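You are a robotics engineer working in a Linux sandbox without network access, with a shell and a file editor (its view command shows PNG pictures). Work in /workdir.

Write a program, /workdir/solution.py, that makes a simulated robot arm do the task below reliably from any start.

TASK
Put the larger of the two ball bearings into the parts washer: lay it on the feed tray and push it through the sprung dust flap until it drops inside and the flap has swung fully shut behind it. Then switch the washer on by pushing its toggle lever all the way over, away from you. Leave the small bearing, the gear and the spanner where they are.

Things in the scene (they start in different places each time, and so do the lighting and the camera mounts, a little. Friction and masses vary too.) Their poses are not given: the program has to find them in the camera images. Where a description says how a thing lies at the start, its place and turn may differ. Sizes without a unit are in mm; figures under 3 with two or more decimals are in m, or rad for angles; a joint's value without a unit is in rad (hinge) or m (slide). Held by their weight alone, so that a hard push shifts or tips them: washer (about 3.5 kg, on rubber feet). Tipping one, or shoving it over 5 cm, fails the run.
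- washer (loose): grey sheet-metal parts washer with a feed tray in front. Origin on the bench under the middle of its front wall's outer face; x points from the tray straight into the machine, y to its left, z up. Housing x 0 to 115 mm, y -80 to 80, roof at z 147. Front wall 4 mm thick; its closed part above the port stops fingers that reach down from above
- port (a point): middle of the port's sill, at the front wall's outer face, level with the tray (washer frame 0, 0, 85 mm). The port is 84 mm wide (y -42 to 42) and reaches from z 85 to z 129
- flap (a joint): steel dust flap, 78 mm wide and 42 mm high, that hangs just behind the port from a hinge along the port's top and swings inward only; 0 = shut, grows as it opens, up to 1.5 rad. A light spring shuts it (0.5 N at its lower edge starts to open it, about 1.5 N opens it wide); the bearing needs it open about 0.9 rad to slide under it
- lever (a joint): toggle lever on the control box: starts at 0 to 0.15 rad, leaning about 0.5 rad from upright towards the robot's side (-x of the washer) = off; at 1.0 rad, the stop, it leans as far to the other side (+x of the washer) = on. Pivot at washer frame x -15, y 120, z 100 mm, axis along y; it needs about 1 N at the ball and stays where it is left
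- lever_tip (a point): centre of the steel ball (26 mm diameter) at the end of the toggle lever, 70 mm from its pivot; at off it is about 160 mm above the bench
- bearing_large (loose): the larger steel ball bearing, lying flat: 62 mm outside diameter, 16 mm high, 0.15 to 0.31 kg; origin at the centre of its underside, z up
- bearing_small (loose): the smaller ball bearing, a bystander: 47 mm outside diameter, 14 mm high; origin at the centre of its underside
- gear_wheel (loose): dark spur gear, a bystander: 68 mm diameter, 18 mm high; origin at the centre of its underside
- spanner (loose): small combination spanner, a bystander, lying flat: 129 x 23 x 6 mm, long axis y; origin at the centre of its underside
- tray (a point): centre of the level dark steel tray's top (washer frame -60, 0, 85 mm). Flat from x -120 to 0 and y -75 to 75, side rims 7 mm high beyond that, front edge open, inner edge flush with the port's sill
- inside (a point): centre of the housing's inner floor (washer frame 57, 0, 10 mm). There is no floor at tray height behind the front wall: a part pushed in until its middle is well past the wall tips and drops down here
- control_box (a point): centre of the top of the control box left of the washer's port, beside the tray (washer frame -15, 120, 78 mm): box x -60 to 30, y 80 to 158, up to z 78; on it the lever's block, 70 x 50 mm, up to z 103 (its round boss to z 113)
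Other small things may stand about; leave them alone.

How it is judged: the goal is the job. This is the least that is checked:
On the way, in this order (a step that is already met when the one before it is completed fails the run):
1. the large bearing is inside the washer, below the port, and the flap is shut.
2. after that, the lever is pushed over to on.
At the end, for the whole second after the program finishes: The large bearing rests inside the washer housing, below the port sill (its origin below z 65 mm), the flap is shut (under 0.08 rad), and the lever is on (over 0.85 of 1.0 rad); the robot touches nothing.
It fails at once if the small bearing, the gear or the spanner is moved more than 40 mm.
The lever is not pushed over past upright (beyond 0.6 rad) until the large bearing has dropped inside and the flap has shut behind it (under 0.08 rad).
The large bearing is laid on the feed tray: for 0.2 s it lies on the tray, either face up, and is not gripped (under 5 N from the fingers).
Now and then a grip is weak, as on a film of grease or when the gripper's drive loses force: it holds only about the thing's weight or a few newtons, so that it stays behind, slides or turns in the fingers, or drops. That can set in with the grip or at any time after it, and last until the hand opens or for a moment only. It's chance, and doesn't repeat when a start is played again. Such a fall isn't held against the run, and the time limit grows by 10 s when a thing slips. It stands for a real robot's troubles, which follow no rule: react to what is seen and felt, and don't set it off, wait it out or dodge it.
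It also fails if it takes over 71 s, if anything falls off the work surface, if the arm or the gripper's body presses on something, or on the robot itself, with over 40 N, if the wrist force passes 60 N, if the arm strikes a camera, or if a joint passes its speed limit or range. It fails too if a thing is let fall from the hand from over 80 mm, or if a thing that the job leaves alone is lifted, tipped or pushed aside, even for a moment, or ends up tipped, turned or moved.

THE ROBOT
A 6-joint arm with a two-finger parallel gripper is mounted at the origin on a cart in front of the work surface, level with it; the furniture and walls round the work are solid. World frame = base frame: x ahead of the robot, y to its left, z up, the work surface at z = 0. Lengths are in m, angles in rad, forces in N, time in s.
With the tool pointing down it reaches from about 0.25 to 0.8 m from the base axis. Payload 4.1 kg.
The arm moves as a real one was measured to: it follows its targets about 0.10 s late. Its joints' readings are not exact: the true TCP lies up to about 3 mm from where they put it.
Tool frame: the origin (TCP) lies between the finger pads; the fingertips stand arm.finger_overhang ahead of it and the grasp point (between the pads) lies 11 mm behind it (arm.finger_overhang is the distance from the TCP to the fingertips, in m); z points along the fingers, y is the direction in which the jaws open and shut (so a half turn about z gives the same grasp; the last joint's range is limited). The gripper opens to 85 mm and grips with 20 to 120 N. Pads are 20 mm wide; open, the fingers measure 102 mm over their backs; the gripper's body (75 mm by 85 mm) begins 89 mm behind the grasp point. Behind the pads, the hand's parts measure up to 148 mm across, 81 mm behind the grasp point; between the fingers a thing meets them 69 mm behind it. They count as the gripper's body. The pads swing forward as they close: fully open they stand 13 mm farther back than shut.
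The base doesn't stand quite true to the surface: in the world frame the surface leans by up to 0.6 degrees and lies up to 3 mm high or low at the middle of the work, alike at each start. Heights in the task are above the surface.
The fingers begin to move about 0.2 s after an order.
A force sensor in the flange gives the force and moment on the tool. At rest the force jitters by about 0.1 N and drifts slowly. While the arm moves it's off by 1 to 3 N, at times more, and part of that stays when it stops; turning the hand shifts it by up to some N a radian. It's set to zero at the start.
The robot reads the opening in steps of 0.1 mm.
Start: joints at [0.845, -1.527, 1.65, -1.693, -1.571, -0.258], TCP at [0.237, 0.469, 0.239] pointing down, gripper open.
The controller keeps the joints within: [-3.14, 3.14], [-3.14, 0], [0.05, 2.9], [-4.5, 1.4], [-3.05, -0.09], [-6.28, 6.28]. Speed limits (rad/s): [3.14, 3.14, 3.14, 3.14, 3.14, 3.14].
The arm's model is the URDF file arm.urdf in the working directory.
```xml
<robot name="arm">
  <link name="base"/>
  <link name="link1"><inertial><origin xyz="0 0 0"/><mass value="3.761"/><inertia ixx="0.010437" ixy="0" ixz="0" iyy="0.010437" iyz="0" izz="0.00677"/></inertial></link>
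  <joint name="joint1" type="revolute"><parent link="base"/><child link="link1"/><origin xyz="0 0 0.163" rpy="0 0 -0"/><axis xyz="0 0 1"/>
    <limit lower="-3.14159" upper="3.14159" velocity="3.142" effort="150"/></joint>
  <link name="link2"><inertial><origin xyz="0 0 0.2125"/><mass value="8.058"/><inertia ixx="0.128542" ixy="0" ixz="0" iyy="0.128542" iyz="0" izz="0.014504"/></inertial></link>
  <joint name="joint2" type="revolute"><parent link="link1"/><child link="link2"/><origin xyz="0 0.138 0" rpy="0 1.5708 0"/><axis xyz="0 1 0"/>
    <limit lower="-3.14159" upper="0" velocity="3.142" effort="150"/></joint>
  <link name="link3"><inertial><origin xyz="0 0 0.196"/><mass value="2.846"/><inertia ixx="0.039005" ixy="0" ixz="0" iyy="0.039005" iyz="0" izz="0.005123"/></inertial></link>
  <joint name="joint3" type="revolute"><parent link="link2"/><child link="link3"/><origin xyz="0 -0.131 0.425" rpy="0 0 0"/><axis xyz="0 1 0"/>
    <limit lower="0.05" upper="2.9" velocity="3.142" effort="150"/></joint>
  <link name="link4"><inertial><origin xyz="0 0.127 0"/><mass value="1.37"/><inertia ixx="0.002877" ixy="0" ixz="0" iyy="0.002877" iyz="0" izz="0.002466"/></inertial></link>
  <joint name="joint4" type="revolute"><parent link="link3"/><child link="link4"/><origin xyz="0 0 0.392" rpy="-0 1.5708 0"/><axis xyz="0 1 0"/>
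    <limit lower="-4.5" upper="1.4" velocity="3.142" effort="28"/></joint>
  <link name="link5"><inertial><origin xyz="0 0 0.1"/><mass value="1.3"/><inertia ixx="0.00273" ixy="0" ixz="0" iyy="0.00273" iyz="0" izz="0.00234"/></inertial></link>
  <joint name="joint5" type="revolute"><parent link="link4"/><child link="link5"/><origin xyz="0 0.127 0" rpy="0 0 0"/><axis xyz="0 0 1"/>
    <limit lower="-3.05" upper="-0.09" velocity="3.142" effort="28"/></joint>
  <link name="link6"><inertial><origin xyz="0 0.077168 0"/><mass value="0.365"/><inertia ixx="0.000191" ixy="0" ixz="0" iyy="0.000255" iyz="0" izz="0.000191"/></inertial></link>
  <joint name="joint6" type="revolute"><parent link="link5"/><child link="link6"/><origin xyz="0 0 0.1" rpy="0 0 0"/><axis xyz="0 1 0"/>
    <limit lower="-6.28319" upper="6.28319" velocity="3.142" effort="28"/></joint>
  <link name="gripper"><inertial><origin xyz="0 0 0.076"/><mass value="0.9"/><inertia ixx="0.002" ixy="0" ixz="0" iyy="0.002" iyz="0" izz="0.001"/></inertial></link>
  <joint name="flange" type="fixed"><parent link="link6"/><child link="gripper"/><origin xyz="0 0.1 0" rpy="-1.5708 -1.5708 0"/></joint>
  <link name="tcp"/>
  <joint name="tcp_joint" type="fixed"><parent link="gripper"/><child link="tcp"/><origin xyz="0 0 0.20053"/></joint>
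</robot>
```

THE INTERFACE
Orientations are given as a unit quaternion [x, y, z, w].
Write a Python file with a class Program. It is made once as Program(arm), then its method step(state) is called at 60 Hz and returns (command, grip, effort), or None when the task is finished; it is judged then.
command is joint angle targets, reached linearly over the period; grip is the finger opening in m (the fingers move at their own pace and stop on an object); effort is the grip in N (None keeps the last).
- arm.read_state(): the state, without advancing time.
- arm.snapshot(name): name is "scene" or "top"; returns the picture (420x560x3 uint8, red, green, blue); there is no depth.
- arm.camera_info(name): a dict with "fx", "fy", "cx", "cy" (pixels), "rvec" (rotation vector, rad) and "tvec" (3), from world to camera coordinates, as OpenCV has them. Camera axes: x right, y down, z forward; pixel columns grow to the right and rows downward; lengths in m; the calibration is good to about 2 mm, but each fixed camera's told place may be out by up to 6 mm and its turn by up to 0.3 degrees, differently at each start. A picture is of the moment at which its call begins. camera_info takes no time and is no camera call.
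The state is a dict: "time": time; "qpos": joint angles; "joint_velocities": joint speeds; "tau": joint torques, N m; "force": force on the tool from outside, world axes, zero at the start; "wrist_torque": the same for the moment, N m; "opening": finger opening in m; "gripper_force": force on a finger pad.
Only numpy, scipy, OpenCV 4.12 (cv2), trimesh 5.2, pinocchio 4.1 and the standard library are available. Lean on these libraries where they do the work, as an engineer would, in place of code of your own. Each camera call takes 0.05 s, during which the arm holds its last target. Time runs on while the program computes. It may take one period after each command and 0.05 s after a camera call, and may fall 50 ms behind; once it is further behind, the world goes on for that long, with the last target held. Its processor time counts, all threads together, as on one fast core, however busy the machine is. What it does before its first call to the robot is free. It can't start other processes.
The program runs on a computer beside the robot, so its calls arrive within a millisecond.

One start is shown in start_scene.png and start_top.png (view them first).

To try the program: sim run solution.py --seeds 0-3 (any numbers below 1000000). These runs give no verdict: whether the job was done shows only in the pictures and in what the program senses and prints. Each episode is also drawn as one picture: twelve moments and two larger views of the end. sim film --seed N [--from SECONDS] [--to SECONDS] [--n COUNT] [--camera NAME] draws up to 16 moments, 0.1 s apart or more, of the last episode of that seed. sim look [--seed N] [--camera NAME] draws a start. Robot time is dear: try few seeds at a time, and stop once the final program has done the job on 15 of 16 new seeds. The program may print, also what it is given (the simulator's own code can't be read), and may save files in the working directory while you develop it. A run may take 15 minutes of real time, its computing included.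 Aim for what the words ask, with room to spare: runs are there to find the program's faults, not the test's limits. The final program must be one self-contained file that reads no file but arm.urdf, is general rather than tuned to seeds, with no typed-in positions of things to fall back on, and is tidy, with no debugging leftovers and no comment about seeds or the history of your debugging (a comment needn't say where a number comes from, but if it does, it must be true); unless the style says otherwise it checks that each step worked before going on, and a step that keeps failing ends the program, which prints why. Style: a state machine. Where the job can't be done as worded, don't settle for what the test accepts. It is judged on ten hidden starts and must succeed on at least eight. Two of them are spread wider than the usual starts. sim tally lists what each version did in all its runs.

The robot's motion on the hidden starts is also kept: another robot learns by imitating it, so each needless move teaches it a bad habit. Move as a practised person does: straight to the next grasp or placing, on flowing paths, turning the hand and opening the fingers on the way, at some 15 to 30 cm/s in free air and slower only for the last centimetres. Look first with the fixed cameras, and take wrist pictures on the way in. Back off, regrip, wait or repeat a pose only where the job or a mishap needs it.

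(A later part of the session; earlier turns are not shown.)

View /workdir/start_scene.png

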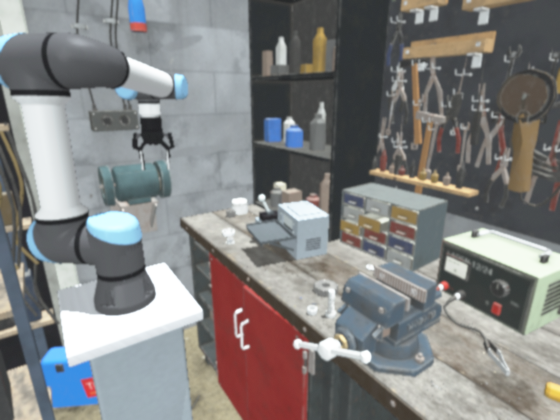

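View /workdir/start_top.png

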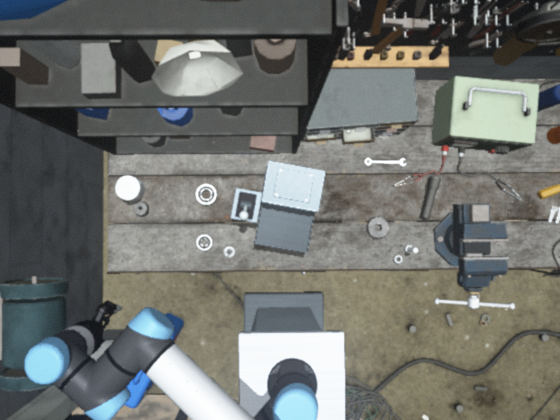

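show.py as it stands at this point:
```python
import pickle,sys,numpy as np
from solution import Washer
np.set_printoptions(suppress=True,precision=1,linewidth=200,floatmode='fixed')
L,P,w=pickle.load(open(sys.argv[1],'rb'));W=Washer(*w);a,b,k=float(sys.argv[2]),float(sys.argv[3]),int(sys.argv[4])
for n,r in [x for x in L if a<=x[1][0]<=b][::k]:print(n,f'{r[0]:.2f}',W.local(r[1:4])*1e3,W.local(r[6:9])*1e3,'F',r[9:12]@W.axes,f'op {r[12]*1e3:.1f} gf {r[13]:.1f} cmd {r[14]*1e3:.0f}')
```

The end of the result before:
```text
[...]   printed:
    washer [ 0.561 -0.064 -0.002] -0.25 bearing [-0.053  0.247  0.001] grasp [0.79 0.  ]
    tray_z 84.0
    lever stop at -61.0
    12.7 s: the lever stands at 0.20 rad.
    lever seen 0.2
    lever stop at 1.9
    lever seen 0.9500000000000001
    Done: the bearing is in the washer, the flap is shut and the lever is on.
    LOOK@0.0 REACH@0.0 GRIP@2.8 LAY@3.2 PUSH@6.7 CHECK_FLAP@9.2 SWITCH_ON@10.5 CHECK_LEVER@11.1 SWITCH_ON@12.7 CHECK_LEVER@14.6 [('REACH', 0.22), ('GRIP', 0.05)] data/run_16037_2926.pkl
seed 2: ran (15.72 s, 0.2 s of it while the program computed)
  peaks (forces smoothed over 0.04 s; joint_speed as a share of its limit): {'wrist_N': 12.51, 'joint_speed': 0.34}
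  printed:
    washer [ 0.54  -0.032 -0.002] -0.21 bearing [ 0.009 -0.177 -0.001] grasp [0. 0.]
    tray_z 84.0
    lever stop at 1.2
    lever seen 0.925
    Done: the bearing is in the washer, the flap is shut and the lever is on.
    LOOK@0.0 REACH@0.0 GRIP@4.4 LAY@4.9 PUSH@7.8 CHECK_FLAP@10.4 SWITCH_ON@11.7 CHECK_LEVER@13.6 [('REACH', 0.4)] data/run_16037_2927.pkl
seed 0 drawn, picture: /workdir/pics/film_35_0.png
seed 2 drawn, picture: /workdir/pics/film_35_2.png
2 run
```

```bash
cd /workdir; python show.py data/run_16037_2926.pkl 5.4 11.3 3; python show.py data/run_16037_2927.pkl 11.8 13.8 2; sim film --seed 2 --from 7.6 --to 11.4 --n 16
```

View /workdir/pics/film_35_0.png

```text
LAY 5.41 [-53.6   1.5 112.6] [-62.0   9.2 119.9] F [ 6.0 -4.2 -3.1] op 57.9 gf 37.9 cmd 0
LAY 5.46 [-52.4   0.3 109.1] [-57.6   5.1 116.4] F [ 6.1 -5.2 -2.4] op 57.9 gf 37.9 cmd 0
LAY 5.51 [-52.0   0.0 105.7] [-54.8   2.4 112.9] F [ 6.5 -5.3 -2.5] op 57.9 gf 37.9 cmd 0
LAY 5.56 [-52.0  -0.0 102.6] [-53.2   0.9 109.4] F [ 6.4 -4.5 -2.1] op 57.9 gf 37.9 cmd 0
LAY 5.61 [-52.0  -0.0  99.9] [-52.6   0.3 106.0] F [ 5.9 -4.0 -2.3] op 57.9 gf 37.9 cmd 0
LAY 5.66 [-52.0  -0.0  97.8] [-52.3   0.1 102.9] F [ 6.4 -4.2 -2.6] op 57.9 gf 37.9 cmd 0
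LAY 5.71 [-52.0  -0.0  96.2] [-52.3   0.0 100.3] F [ 6.6 -4.7 -2.6] op 57.9 gf 37.9 cmd 0
LAY 5.76 [-52.0  -0.0  95.2] [-52.2   0.0  98.1] F [ 6.1 -4.2 -2.8] op 57.9 gf 37.9 cmd 0
LAY 5.81 [-52.0  -0.0  94.5] [-52.2   0.0  96.5] F [ 5.8 -3.5 -3.0] op 57.9 gf 37.9 cmd 0
LAY 5.86 [-52.0  -0.0  93.9] [-52.2   0.0  95.3] F [ 6.0 -3.8 -2.7] op 57.9 gf 37.9 cmd 0
LAY 5.91 [-52.0  -0.0  93.3] [-52.2   0.0  94.4] F [ 6.0 -4.1 -2.6] op 57.9 gf 37.9 cmd 0
LAY 5.96 [-52.0  -0.0  92.7] [-52.2   0.0  93.8] F [ 6.0 -4.1 -2.7] op 57.9 gf 37.9 cmd 0
LAY 6.01 [-52.0  -0.0  92.1] [-52.2   0.0  93.1] F [ 5.9 -3.9 -2.4] op 57.9 gf 37.9 cmd 0
LAY 6.06 [-52.0  -0.0  91.5] [-52.2   0.0  92.6] F [ 6.0 -3.9 -2.5] op 57.9 gf 37.9 cmd 0
LAY 6.11 [-52.0  -0.0  90.9] [-52.2   0.0  92.0] F [ 5.8 -4.0 -2.5] op 57.9 gf 37.9 cmd 0
LAY 6.16 [-52.0  -0.0  90.3] [-52.2   0.0  91.4] F [ 5.8 -3.8 -2.6] op 57.9 gf 37.9 cmd 0
LAY 6.21 [-52.0  -0.0  89.7] [-52.2   0.0  90.8] F [ 6.0 -4.3 -2.7] op 57.9 gf 37.9 cmd 0
LAY 6.26 [-52.0  -0.0  89.1] [-52.2   0.0  90.2] F [ 5.9 -4.2 -2.7] op 57.9 gf 37.9 cmd 0
LAY 6.31 [-52.0  -0.0  88.5] [-52.2   0.0  89.6] F [ 5.3 -4.2 -0.4] op 57.9 gf 38.2 cmd 0
LAY 6.36 [-52.2   0.0  89.7] [-52.0   0.0  89.3] F [ 4.3 -4.4  7.1] op 57.9 gf 38.8 cmd 0
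LAY 6.41 [-52.2   0.0  89.7] [-52.0   0.0  89.5] F [ 6.4 -4.1  0.4] op 57.9 gf 38.2 cmd 0
LAY 6.46 [-52.2   0.0  89.7] [-52.1   0.0  89.6] F [ 6.2 -4.2 -1.4] op 57.9 gf 38.0 cmd 76
LAY 6.51 [-52.2   0.0  89.7] [-52.2   0.0  89.6] F [ 6.0 -4.3 -1.4] op 57.9 gf 38.0 cmd 76
LAY 6.56 [-52.2   0.0  89.7] [-52.2   0.0  89.6] F [ 6.3 -4.4 -1.6] op 57.9 gf 38.0 cmd 76
LAY 6.61 [-52.2   0.0  89.7] [-52.2   0.0  89.6] F [ 6.3 -3.8 -1.7] op 57.9 gf 38.0 cmd 76
LAY 6.66 [-52.2   0.0  89.7] [-52.3   0.0  89.5] F [ 5.6 -3.8 -0.3] op 61.5 gf 0.0 cmd 76
PUSH 6.71 [-52.2   0.0  89.7] [-52.2   0.0  89.6] F [ 5.8 -3.9 -0.0] op 68.9 gf 0.0 cmd 76
PUSH 6.76 [-52.7   0.0  89.8] [-52.2   0.0  89.7] F [ 6.0 -3.9  0.3] op 75.3 gf 0.0 cmd 76
PUSH 6.81 [-54.1   0.0  90.0] [-52.3   0.0  89.7] F [ 6.5 -4.2 -0.2] op 76.0 gf 0.0 cmd 76
PUSH 6.86 [-56.7   0.0  90.4] [-52.9  -0.0  89.8] F [ 6.6 -4.0 -0.1] op 76.0 gf 0.0 cmd 76
PUSH 6.91 [-60.5   0.0  91.0] [-54.1  -0.0  90.0] F [ 6.6 -3.9  0.4] op 76.0 gf 0.0 cmd 76
PUSH 6.96 [-65.6   0.0  91.8] [-56.5  -0.1  90.4] F [ 7.0 -4.6  0.1] op 76.0 gf 0.0 cmd 76
PUSH 7.01 [-71.5   0.0  92.7] [-60.1  -0.1  91.0] F [ 7.5 -4.7  0.3] op 76.0 gf 0.0 cmd 26
PUSH 7.06 [-77.9   0.0  93.7] [-64.9  -0.1  91.7] F [ 6.7 -4.2  0.8] op 76.0 gf 0.0 cmd 26
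PUSH 7.11 [-84.3   0.0  94.7] [-70.6  -0.1  92.6] F [ 6.2 -3.7  0.9] op 76.0 gf 0.0 cmd 26
PUSH 7.16 [-90.3   0.0  95.6] [-76.7  -0.1  93.6] F [ 6.6 -3.2  2.2] op 76.0 gf 0.0 cmd 26
PUSH 7.21 [-95.7   0.0  96.5] [-83.0  -0.0  94.5] F [ 5.6 -4.2  1.1] op 74.6 gf 0.0 cmd 26
PUSH 7.26 [-99.8   0.0  97.1] [-89.0  -0.0  95.5] F [ 5.1 -3.8  0.9] op 67.5 gf 0.0 cmd 26
PUSH 7.31 [-102.7    0.0   97.6] [-94.4   0.0  96.2] F [ 5.4 -4.1  1.1] op 60.1 gf 0.0 cmd 26
PUSH 7.36 [-104.3    0.0   97.8] [-98.8   0.0  96.9] F [ 5.1 -4.1  1.6] op 52.6 gf 0.0 cmd 26
PUSH 7.41 [-105.0    0.0   97.9] [-101.9    0.1   97.3] F [ 4.6 -4.1  1.6] op 45.1 gf 0.0 cmd 26
PUSH 7.46 [-105.1    0.0   98.0] [-103.8    0.1   97.6] F [ 5.0 -4.0  1.5] op 37.6 gf 0.0 cmd 26
PUSH 7.51 [-105.1    0.0   98.0] [-104.7    0.0   97.8] F [ 5.4 -3.6  1.5] op 30.1 gf 0.0 cmd 26
PUSH 7.56 [-104.7    0.0   98.0] [-105.0    0.0   98.0] F [ 6.2 -3.8  1.9] op 26.2 gf 0.0 cmd 26
PUSH 7.61 [-103.7    0.0   98.0] [-104.9    0.0   98.0] F [ 6.1 -3.7  1.7] op 26.0 gf 0.0 cmd 26
PUSH 7.66 [-102.1    0.0   98.0] [-104.5    0.1   98.0] F [ 5.9 -3.6  1.7] op 26.0 gf 0.0 cmd 26
PUSH 7.71 [-99.7   0.0  98.0] [-103.6    0.0   98.0] F [ 5.5 -3.7  1.7] op 26.0 gf 0.0 cmd 26
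PUSH 7.76 [-96.8   0.0  98.0] [-102.0    0.0   98.0] F [ 5.5 -3.6  1.8] op 26.0 gf 0.0 cmd 26
PUSH 7.81 [-93.5   0.0  98.0] [-99.8   0.0  98.0] F [ 5.7 -3.9  1.5] op 26.0 gf 0.0 cmd 26
PUSH 7.86 [-90.0   0.0  98.0] [-97.0   0.0  98.0] F [ 5.8 -4.2  2.4] op 26.0 gf 0.0 cmd 26
PUSH 7.91 [-86.5   0.0  98.0] [-93.8   0.0  98.0] F [ 5.4 -3.6  2.1] op 26.0 gf 0.0 cmd 26
PUSH 7.96 [-83.0   0.0  98.0] [-90.5  -0.0  98.0] F [ 5.0 -4.4  1.8] op 26.0 gf 0.0 cmd 26
PUSH 8.01 [-79.5   0.0  98.0] [-87.1  -0.0  98.0] F [ 4.9 -4.4  2.0] op 26.0 gf 0.1 cmd 26
PUSH 8.06 [-76.0   0.0  98.0] [-83.6  -0.0  98.0] F [ 5.3 -3.9  1.6] op 26.0 gf 0.2 cmd 26
PUSH 8.11 [-72.5   0.0  98.0] [-80.1  -0.0  97.9] F [ 5.2 -4.2  2.1] op 26.0 gf 0.3 cmd 26
PUSH 8.16 [-69.0   0.0  98.0] [-76.6  -0.0  97.9] F [ 4.8 -4.5  1.9] op 26.0 gf 0.3 cmd 26
PUSH 8.21 [-65.5   0.0  98.0] [-73.1  -0.0  98.0] F [ 4.1 -4.3  2.6] op 26.0 gf 0.3 cmd 26
PUSH 8.26 [-62.0  -0.0  98.0] [-69.6  -0.0  97.9] F [ 5.4 -4.4  2.1] op 26.0 gf 0.3 cmd 26
PUSH 8.31 [-58.5  -0.0  98.0] [-66.1  -0.0  97.9] F [ 4.5 -4.6  2.3] op 26.0 gf 0.3 cmd 26
PUSH 8.36 [-55.0  -0.0  98.0] [-62.6  -0.0  97.9] F [ 4.7 -5.2  2.2] op 26.0 gf 0.5 cmd 26
PUSH 8.41 [-51.5  -0.0  98.0] [-59.1  -0.0  97.9] F [ 3.6 -4.5  2.5] op 26.0 gf 0.7 cmd 26
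PUSH 8.46 [-48.0  -0.0  98.0] [-55.6  -0.0  97.9] F [ 3.7 -4.2  2.6] op 26.0 gf 0.8 cmd 26
PUSH 8.51 [-44.5  -0.0  98.0] [-52.1  -0.0  97.9] F [ 3.4 -3.4  2.3] op 26.0 gf 0.8 cmd 26
PUSH 8.56 [-41.0  -0.0  98.0] [-48.6  -0.0  97.9] F [ 3.4 -4.2  2.8] op 26.0 gf 0.9 cmd 26
PUSH 8.61 [-37.5  -0.0  98.0] [-45.2  -0.0  97.9] F [ 3.5 -5.0  2.0] op 26.0 gf 0.9 cmd 26
PUSH 8.66 [-34.0  -0.0  98.0] [-41.7  -0.0  97.9] F [ 3.3 -5.1  2.1] op 26.0 gf 0.9 cmd 26
PUSH 8.71 [-30.5  -0.0  98.0] [-38.2  -0.0  97.9] F [ 3.6 -4.8  3.0] op 26.0 gf 0.9 cmd 26
PUSH 8.76 [-27.0  -0.0  98.0] [-34.6  -0.0  97.9] F [ 4.2 -3.8  2.7] op 26.0 gf 0.9 cmd 26
PUSH 8.81 [-23.5  -0.0  98.0] [-31.1  -0.0  97.9] F [ 3.4 -4.3  3.2] op 26.0 gf 1.0 cmd 26
PUSH 8.86 [-20.0  -0.0  98.0] [-27.5  -0.0  98.0] F [ 4.5 -4.4  2.7] op 26.0 gf 0.5 cmd 26
PUSH 8.91 [-16.7  -0.0  98.0] [-24.0   0.0  98.0] F [ 5.7 -4.7  2.2] op 26.0 gf 0.0 cmd 26
PUSH 8.96 [-13.9  -0.0  98.0] [-20.6  -0.0  98.0] F [ 5.5 -5.0  1.9] op 26.0 gf 0.0 cmd 26
PUSH 9.01 [-11.8  -0.0  98.0] [-17.4  -0.0  98.0] F [ 5.5 -4.5  2.2] op 26.0 gf 0.0 cmd 26
PUSH 9.06 [-10.3  -0.0  98.0] [-14.6  -0.0  98.0] F [ 5.1 -4.6  1.8] op 26.0 gf 0.0 cmd 26
PUSH 9.11 [-9.5 -0.0 98.0] [-12.4  -0.0  97.9] F [ 5.5 -4.6  1.6] op 26.0 gf 0.0 cmd 26
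PUSH 9.16 [-9.2 -0.0 98.0] [-10.8  -0.0  98.0] F [ 6.0 -3.9  1.9] op 26.0 gf 0.0 cmd 26
PUSH 9.21 [-9.1 -0.0 98.0] [-9.9 -0.0 98.0] F [ 5.5 -4.7  1.8] op 26.0 gf 0.0 cmd 26
CHECK_FLAP 9.26 [-9.3 -0.0 98.0] [-9.4 -0.0 97.9] F [ 5.4 -4.4  2.2] op 26.0 gf 0.0 cmd 0
CHECK_FLAP 9.31 [-10.2  -0.0  98.1] [-9.3 -0.0 97.9] F [ 5.7 -4.5  2.2] op 26.0 gf 0.0 cmd 0
CHECK_FLAP 9.36 [-12.2  -0.0  98.4] [-9.5 -0.0 98.0] F [ 5.9 -3.9  1.9] op 26.0 gf 0.0 cmd 0
CHECK_FLAP 9.41 [-15.6  -0.0  98.9] [-10.5  -0.0  98.1] F [ 5.8 -4.3  2.1] op 26.0 gf 0.0 cmd 0
CHECK_FLAP 9.46 [-20.5   0.1  99.7] [-12.5  -0.0  98.4] F [ 6.5 -4.5  2.0] op 22.4 gf 0.0 cmd 0
CHECK_FLAP 9.51 [-26.7   0.6 100.9] [-15.8  -0.0  98.9] F [ 6.7 -4.2  1.2] op 15.1 gf 0.0 cmd 0
CHECK_FLAP 9.56 [-33.4   2.1 102.7] [-20.5   0.1  99.6] F [ 6.6 -4.4  1.5] op 7.6 gf 0.0 cmd 0
CHECK_FLAP 9.61 [-40.2   5.1 105.3] [-26.3   0.9 100.8] F [ 7.0 -4.9  2.2] op 0.8 gf 0.0 cmd 0
CHECK_FLAP 9.66 [-46.6   9.8 108.6] [-32.8   2.4 102.5] F [ 6.4 -5.8  1.6] op 0.0 gf 0.0 cmd 0
CHECK_FLAP 9.71 [-52.7  15.9 112.6] [-39.3   5.4 105.0] F [ 5.2 -5.2  0.6] op 0.0 gf 0.0 cmd 0
CHECK_FLAP 9.76 [-58.6  23.2 117.2] [-45.7   9.8 108.1] F [ 5.8 -5.2  1.2] op 0.0 gf 0.0 cmd 0
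CHECK_FLAP 9.81 [-64.4  31.1 122.0] [-51.8  15.6 112.0] F [ 5.7 -5.3  1.2] op 0.0 gf 0.0 cmd 0
CHECK_FLAP 9.86 [-70.1  39.1 126.9] [-57.6  22.5 116.4] F [ 4.8 -5.1  1.0] op 0.0 gf 0.0 cmd 0
CHECK_FLAP 9.91 [-75.8  47.1 131.8] [-63.3  30.1 121.2] F [ 5.5 -4.1  0.8] op 0.0 gf 0.0 cmd 0
CHECK_FLAP 9.96 [-81.2  55.2 136.7] [-68.9  38.0 126.1] F [ 5.3 -5.0  0.4] op 0.0 gf 0.0 cmd 0
CHECK_FLAP 10.01 [-85.9  63.4 141.2] [-74.5  46.0 131.0] F [ 4.9 -3.8 -0.2] op 0.0 gf 0.0 cmd 0
CHECK_FLAP 10.06 [-89.3  71.9 145.4] [-79.8  54.1 135.7] F [ 6.2 -3.2  1.0] op 0.0 gf 0.0 cmd 0
CHECK_FLAP 10.11 [-91.2  80.6 149.1] [-84.4  62.3 140.3] F [ 5.5 -4.7  0.7] op 0.0 gf 0.0 cmd 0
CHECK_FLAP 10.16 [-91.5  89.6 152.2] [-87.8  70.7 144.5] F [ 4.8 -3.9 -0.1] op 0.0 gf 0.0 cmd 0
CHECK_FLAP 10.21 [-90.7  98.4 154.8] [-89.8  79.4 148.3] F [ 4.5 -4.3  0.3] op 0.0 gf 0.0 cmd 0
CHECK_FLAP 10.26 [-89.4 106.2 156.9] [-90.5  88.3 151.6] F [ 4.4 -4.6 -0.0] op 0.0 gf 0.0 cmd 0
CHECK_FLAP 10.31 [-88.1 112.3 158.5] [-90.1  96.8 154.4] F [ 5.9 -4.8  0.4] op 0.0 gf 0.0 cmd 0
CHECK_FLAP 10.36 [-87.3 116.5 159.6] [-89.1 104.4 156.5] F [ 6.4 -4.6  0.4] op 0.0 gf 0.0 cmd 0
CHECK_FLAP 10.41 [-86.8 118.9 160.2] [-88.1 110.5 158.1] F [ 5.6 -3.3  0.4] op 0.0 gf 0.0 cmd 0
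CHECK_FLAP 10.46 [-86.6 119.8 160.4] [-87.3 115.0 159.2] F [ 6.5 -3.2 -0.4] op 0.0 gf 0.0 cmd 0
CHECK_FLAP 10.51 [-86.6 120.0 160.4] [-86.8 117.8 159.9] F [ 6.2 -3.7  0.2] op 0.0 gf 0.0 cmd 0
SWITCH_ON 10.61 [-86.4 120.0 160.4] [-86.5 119.7 160.4] F [ 6.0 -4.5 -0.2] op 0.0 gf 0.0 cmd 0
SWITCH_ON 10.66 [-85.9 120.0 160.4] [-86.5 119.9 160.4] F [ 6.4 -4.6 -0.0] op 0.0 gf 0.0 cmd 0
SWITCH_ON 10.71 [-84.5 120.0 160.4] [-86.3 120.0 160.4] F [ 5.7 -4.6 -0.1] op 0.0 gf 0.0 cmd 0
SWITCH_ON 10.76 [-82.2 120.0 160.4] [-85.7 120.0 160.4] F [ 5.2 -4.9  0.2] op 0.0 gf 0.0 cmd 0
SWITCH_ON 10.81 [-78.9 120.0 160.4] [-84.3 120.0 160.5] F [ 5.1 -4.7  0.2] op 0.0 gf 0.0 cmd 0
SWITCH_ON 10.86 [-74.6 120.0 160.4] [-82.1 120.0 160.5] F [ 5.0 -4.4  0.1] op 0.0 gf 0.0 cmd 0
SWITCH_ON 10.91 [-69.9 120.0 160.4] [-79.0 120.0 160.5] F [ 6.1 -4.2 -0.4] op 0.0 gf 0.0 cmd 0
SWITCH_ON 10.96 [-64.9 120.0 160.4] [-75.0 120.0 160.5] F [ 6.0 -4.0 -0.7] op 0.0 gf 0.0 cmd 0
SWITCH_ON 11.01 [-59.9 120.0 160.4] [-70.4 120.0 160.5] F [ 5.6 -4.3 -0.4] op 0.0 gf 0.0 cmd 0
SWITCH_ON 11.06 [-67.6 120.1 160.5] [-65.8 120.1 160.6] F [ 1.4 -4.2  4.3] op 0.0 gf 2.1 cmd 0
SWITCH_ON 11.11 [-67.6 120.1 160.5] [-64.2 120.0 160.6] F [ 6.5 -4.7 -0.1] op 0.0 gf 0.1 cmd 0
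CHECK_LEVER 11.16 [-67.6 120.1 160.6] [-66.1 120.0 160.4] F [ 4.6 -4.1 -0.8] op 0.0 gf 0.0 cmd 0
CHECK_LEVER 11.21 [-67.3 120.1 161.1] [-67.1 120.0 160.4] F [ 5.3 -4.0 -0.8] op 0.0 gf 0.0 cmd 0
CHECK_LEVER 11.26 [-66.6 120.0 162.5] [-67.4 120.1 160.6] F [ 5.4 -4.7 -0.6] op 0.0 gf 0.0 cmd 0
SWITCH_ON 11.80 [-86.1 120.0 160.4] [-86.5 119.9 160.3] F [-1.3 -1.2  0.3] op 0.0 gf 0.0 cmd 0
SWITCH_ON 11.83 [-85.5 120.0 160.4] [-86.5 120.0 160.4] F [-0.9 -1.7  0.4] op 0.0 gf 0.0 cmd 0
SWITCH_ON 11.87 [-84.5 120.0 160.4] [-86.3 120.0 160.4] F [-0.9 -1.3  0.2] op 0.0 gf 0.0 cmd 0
SWITCH_ON 11.90 [-83.1 120.0 160.4] [-85.9 120.0 160.4] F [-1.4 -1.7  0.5] op 0.0 gf 0.0 cmd 0
SWITCH_ON 11.93 [-81.2 120.0 160.4] [-85.3 120.0 160.4] F [-1.4 -1.3  0.4] op 0.0 gf 0.0 cmd 0
SWITCH_ON 11.97 [-78.9 120.0 160.4] [-84.3 120.0 160.4] F [-1.7 -1.2  0.4] op 0.0 gf 0.0 cmd 0
SWITCH_ON 12.00 [-76.1 120.0 160.4] [-83.0 120.0 160.4] F [-1.5 -1.6  0.4] op 0.0 gf 0.0 cmd 0
SWITCH_ON 12.03 [-73.1 120.0 160.4] [-81.2 120.0 160.4] F [-1.4 -1.6 -0.0] op 0.0 gf 0.0 cmd 0
SWITCH_ON 12.07 [-69.9 120.0 160.4] [-79.0 120.0 160.5] F [-1.6 -1.3 -0.3] op 0.0 gf 0.0 cmd 0
SWITCH_ON 12.10 [-66.6 120.0 160.4] [-76.4 120.0 160.5] F [-2.0 -1.0 -0.4] op 0.0 gf 0.0 cmd 0
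SWITCH_ON 12.13 [-63.2 120.0 160.4] [-73.5 120.0 160.5] F [-1.7 -0.9 -0.9] op 0.0 gf 0.0 cmd 0
SWITCH_ON 12.17 [-59.9 120.0 160.4] [-70.4 120.0 160.5] F [-1.5 -0.5 -0.9] op 0.0 gf 0.0 cmd 0
SWITCH_ON 12.20 [-56.6 120.0 160.4] [-67.2 120.0 160.5] F [-1.4 -1.7  0.0] op 0.0 gf 0.0 cmd 0
SWITCH_ON 12.23 [-53.2 120.0 160.4] [-64.1 120.0 160.5] F [-4.2 -1.0  4.2] op -0.0 gf 1.8 cmd 0
SWITCH_ON 12.27 [-49.9 120.0 160.4] [-60.8 120.1 160.5] F [-4.0 -2.0  3.3] op 0.0 gf 1.5 cmd 0
SWITCH_ON 12.30 [-46.6 120.0 160.4] [-57.5 120.1 160.6] F [-3.8 -1.2  2.9] op 0.0 gf 1.3 cmd 0
SWITCH_ON 12.33 [-43.2 120.0 160.4] [-54.1 120.1 160.5] F [-3.2 -1.2  2.3] op -0.0 gf 1.1 cmd 0
SWITCH_ON 12.37 [-39.9 120.0 160.4] [-50.8 120.1 160.5] F [-4.0 -0.8  1.9] op -0.0 gf 1.0 cmd 0
SWITCH_ON 12.40 [-36.6 120.0 160.4] [-47.4 120.1 160.5] F [-3.4 -1.0  2.1] op -0.0 gf 0.9 cmd 0
SWITCH_ON 12.43 [-33.2 120.0 160.4] [-44.1 120.0 160.5] F [-3.3 -1.5  1.6] op -0.0 gf 0.8 cmd 0
SWITCH_ON 12.47 [-29.9 120.0 160.4] [-40.8 120.0 160.5] F [-3.0 -2.0  1.3] op -0.0 gf 0.7 cmd 0
SWITCH_ON 12.50 [-26.6 120.0 160.4] [-37.4 120.0 160.5] F [-2.2 -2.1  0.9] op -0.0 gf 0.7 cmd 0
SWITCH_ON 12.53 [-23.4 120.0 160.4] [-34.1 120.0 160.5] F [-2.8 -1.6  0.9] op -0.0 gf 0.6 cmd 0
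SWITCH_ON 12.57 [-20.5 120.0 160.4] [-30.8 120.0 160.5] F [-2.4 -1.3  0.6] op -0.0 gf 0.6 cmd 0
SWITCH_ON 12.60 [-17.8 120.0 160.4] [-27.5 120.0 160.5] F [-2.9 -1.9  0.5] op -0.0 gf 0.5 cmd 0
SWITCH_ON 12.63 [-15.6 120.0 160.4] [-24.4 120.0 160.5] F [-2.5 -2.0  1.5] op -0.0 gf 0.5 cmd 0
SWITCH_ON 12.67 [-13.7 120.0 160.4] [-21.5 120.0 160.5] F [-2.2 -1.3  0.8] op -0.0 gf 0.5 cmd 0
SWITCH_ON 12.70 [-12.2 120.0 160.4] [-18.9 120.0 160.4] F [-2.0 -1.6  0.2] op -0.0 gf 0.5 cmd 0
SWITCH_ON 12.73 [-11.1 120.0 160.4] [-16.6 120.0 160.3] F [-1.7 -0.8 -1.1] op -0.0 gf 0.5 cmd 0
SWITCH_ON 12.77 [-10.3 120.0 160.4] [-14.7 120.0 160.3] F [-2.1 -0.7 -1.0] op 0.0 gf 0.5 cmd 0
SWITCH_ON 12.80 [ -9.7 120.0 160.4] [-13.1 120.0 160.2] F [-2.3 -0.6 -1.2] op 0.0 gf 0.5 cmd 0
SWITCH_ON 12.83 [ -9.3 120.0 160.4] [-11.9 120.0 160.3] F [-2.7 -0.9 -0.5] op 0.0 gf 0.5 cmd 0
SWITCH_ON 12.87 [ -8.9 120.0 160.4] [-11.0 120.0 160.2] F [-2.9 -0.8 -0.5] op 0.0 gf 0.5 cmd 0
SWITCH_ON 12.90 [ -8.5 120.0 160.4] [-10.3 120.0 160.2] F [-2.7 -1.1 -1.2] op 0.0 gf 0.5 cmd 0
SWITCH_ON 12.93 [ -8.1 120.0 160.4] [ -9.7 120.0 160.2] F [-2.8 -1.8 -1.1] op 0.0 gf 0.5 cmd 0
SWITCH_ON 12.97 [ -7.7 120.0 160.4] [ -9.2 120.0 160.2] F [-2.5 -1.3 -0.9] op 0.0 gf 0.5 cmd 0
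SWITCH_ON 13.00 [ -7.3 120.0 160.4] [ -8.8 120.0 160.2] F [-2.4 -1.4 -1.3] op 0.0 gf 0.6 cmd 0
SWITCH_ON 13.03 [ -6.9 120.0 160.4] [ -8.3 120.0 160.2] F [-2.5 -1.1 -1.6] op 0.0 gf 0.6 cmd 0
SWITCH_ON 13.07 [ -6.5 120.0 160.4] [ -7.9 120.0 160.2] F [-2.4 -1.1 -1.7] op 0.0 gf 0.6 cmd 0
SWITCH_ON 13.10 [ -6.1 120.0 160.4] [ -7.5 120.0 160.2] F [-2.6 -1.1 -1.0] op 0.0 gf 0.6 cmd 0
SWITCH_ON 13.13 [ -5.7 120.0 160.4] [ -7.2 120.0 160.2] F [-2.9 -1.2 -1.2] op 0.0 gf 0.6 cmd 0
SWITCH_ON 13.17 [ -5.3 120.0 160.4] [ -6.7 120.0 160.2] F [-2.8 -1.3 -0.8] op 0.0 gf 0.6 cmd 0
SWITCH_ON 13.20 [ -4.9 120.0 160.4] [ -6.4 120.0 160.2] F [-2.9 -1.2 -1.4] op 0.0 gf 0.6 cmd 0
SWITCH_ON 13.23 [ -4.5 120.0 160.4] [ -6.0 120.0 160.2] F [-3.1 -1.2 -1.3] op 0.0 gf 0.6 cmd 0
SWITCH_ON 13.27 [ -4.1 120.0 160.4] [ -5.6 120.0 160.2] F [-3.0 -1.0 -1.3] op 0.0 gf 0.6 cmd 0
SWITCH_ON 13.30 [ -3.7 120.0 160.4] [ -5.2 120.0 160.2] F [-3.2 -1.0 -0.9] op 0.0 gf 0.6 cmd 0
SWITCH_ON 13.33 [ -3.3 120.0 160.4] [ -4.8 120.0 160.2] F [-3.1 -1.3 -1.2] op 0.0 gf 0.6 cmd 0
SWITCH_ON 13.37 [ -2.9 120.0 160.4] [ -4.4 120.0 160.2] F [-3.0 -1.2 -1.3] op 0.0 gf 0.6 cmd 0
SWITCH_ON 13.40 [ -2.5 120.0 160.4] [ -4.0 120.0 160.2] F [-2.9 -1.6 -0.9] op 0.0 gf 0.6 cmd 0
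SWITCH_ON 13.43 [ -2.1 120.0 160.4] [ -3.6 120.0 160.2] F [-4.7 -1.4 -1.4] op 0.0 gf 1.4 cmd 0
SWITCH_ON 13.47 [ -1.7 120.0 160.4] [ -3.3 120.1 160.1] F [-6.2 -0.7 -0.9] op 0.0 gf 2.1 cmd 0
SWITCH_ON 13.50 [ -3.4 120.2 160.1] [ -3.1 120.1 160.1] F [-7.2 -0.3 -0.1] op 0.0 gf 2.7 cmd 0
SWITCH_ON 13.53 [ -3.4 120.2 160.1] [ -2.8 120.2 160.1] F [-7.5  0.5  0.4] op 0.0 gf 3.1 cmd 0
SWITCH_ON 13.57 [ -3.4 120.2 160.1] [ -3.0 120.3 160.0] F [-7.6 -0.4  1.2] op 0.0 gf 2.7 cmd 0
CHECK_LEVER 13.60 [ -3.4 120.2 160.1] [ -3.3 120.3 159.9] F [-5.7 -1.4  1.5] op 0.0 gf 1.9 cmd 0
CHECK_LEVER 13.63 [ -3.5 120.2 160.2] [ -3.4 120.2 160.0] F [-4.2 -1.2  1.3] op 0.0 gf 1.5 cmd 0
CHECK_LEVER 13.67 [ -3.9 120.2 160.4] [ -3.5 120.2 160.0] F [-3.8 -1.2  0.8] op 0.0 gf 1.3 cmd 0
CHECK_LEVER 13.70 [ -4.6 120.2 161.0] [ -3.6 120.2 160.0] F [-3.3 -1.5 -0.1] op 0.0 gf 1.0 cmd 0
CHECK_LEVER 13.73 [ -5.8 120.1 161.9] [ -3.8 120.2 160.2] F [-2.1 -1.2 -0.9] op 0.0 gf 0.5 cmd 0
CHECK_LEVER 13.77 [ -7.5 120.1 163.2] [ -4.2 120.1 160.5] F [-0.6 -1.0 -1.0] op 0.0 gf 0.0 cmd 0
CHECK_LEVER 13.80 [ -9.8 120.1 164.9] [ -4.9 120.1 161.0] F [-0.6 -1.5 -0.7] op 0.0 gf 0.0 cmd 0
picture: /workdir/pics/part_0_2.png
```

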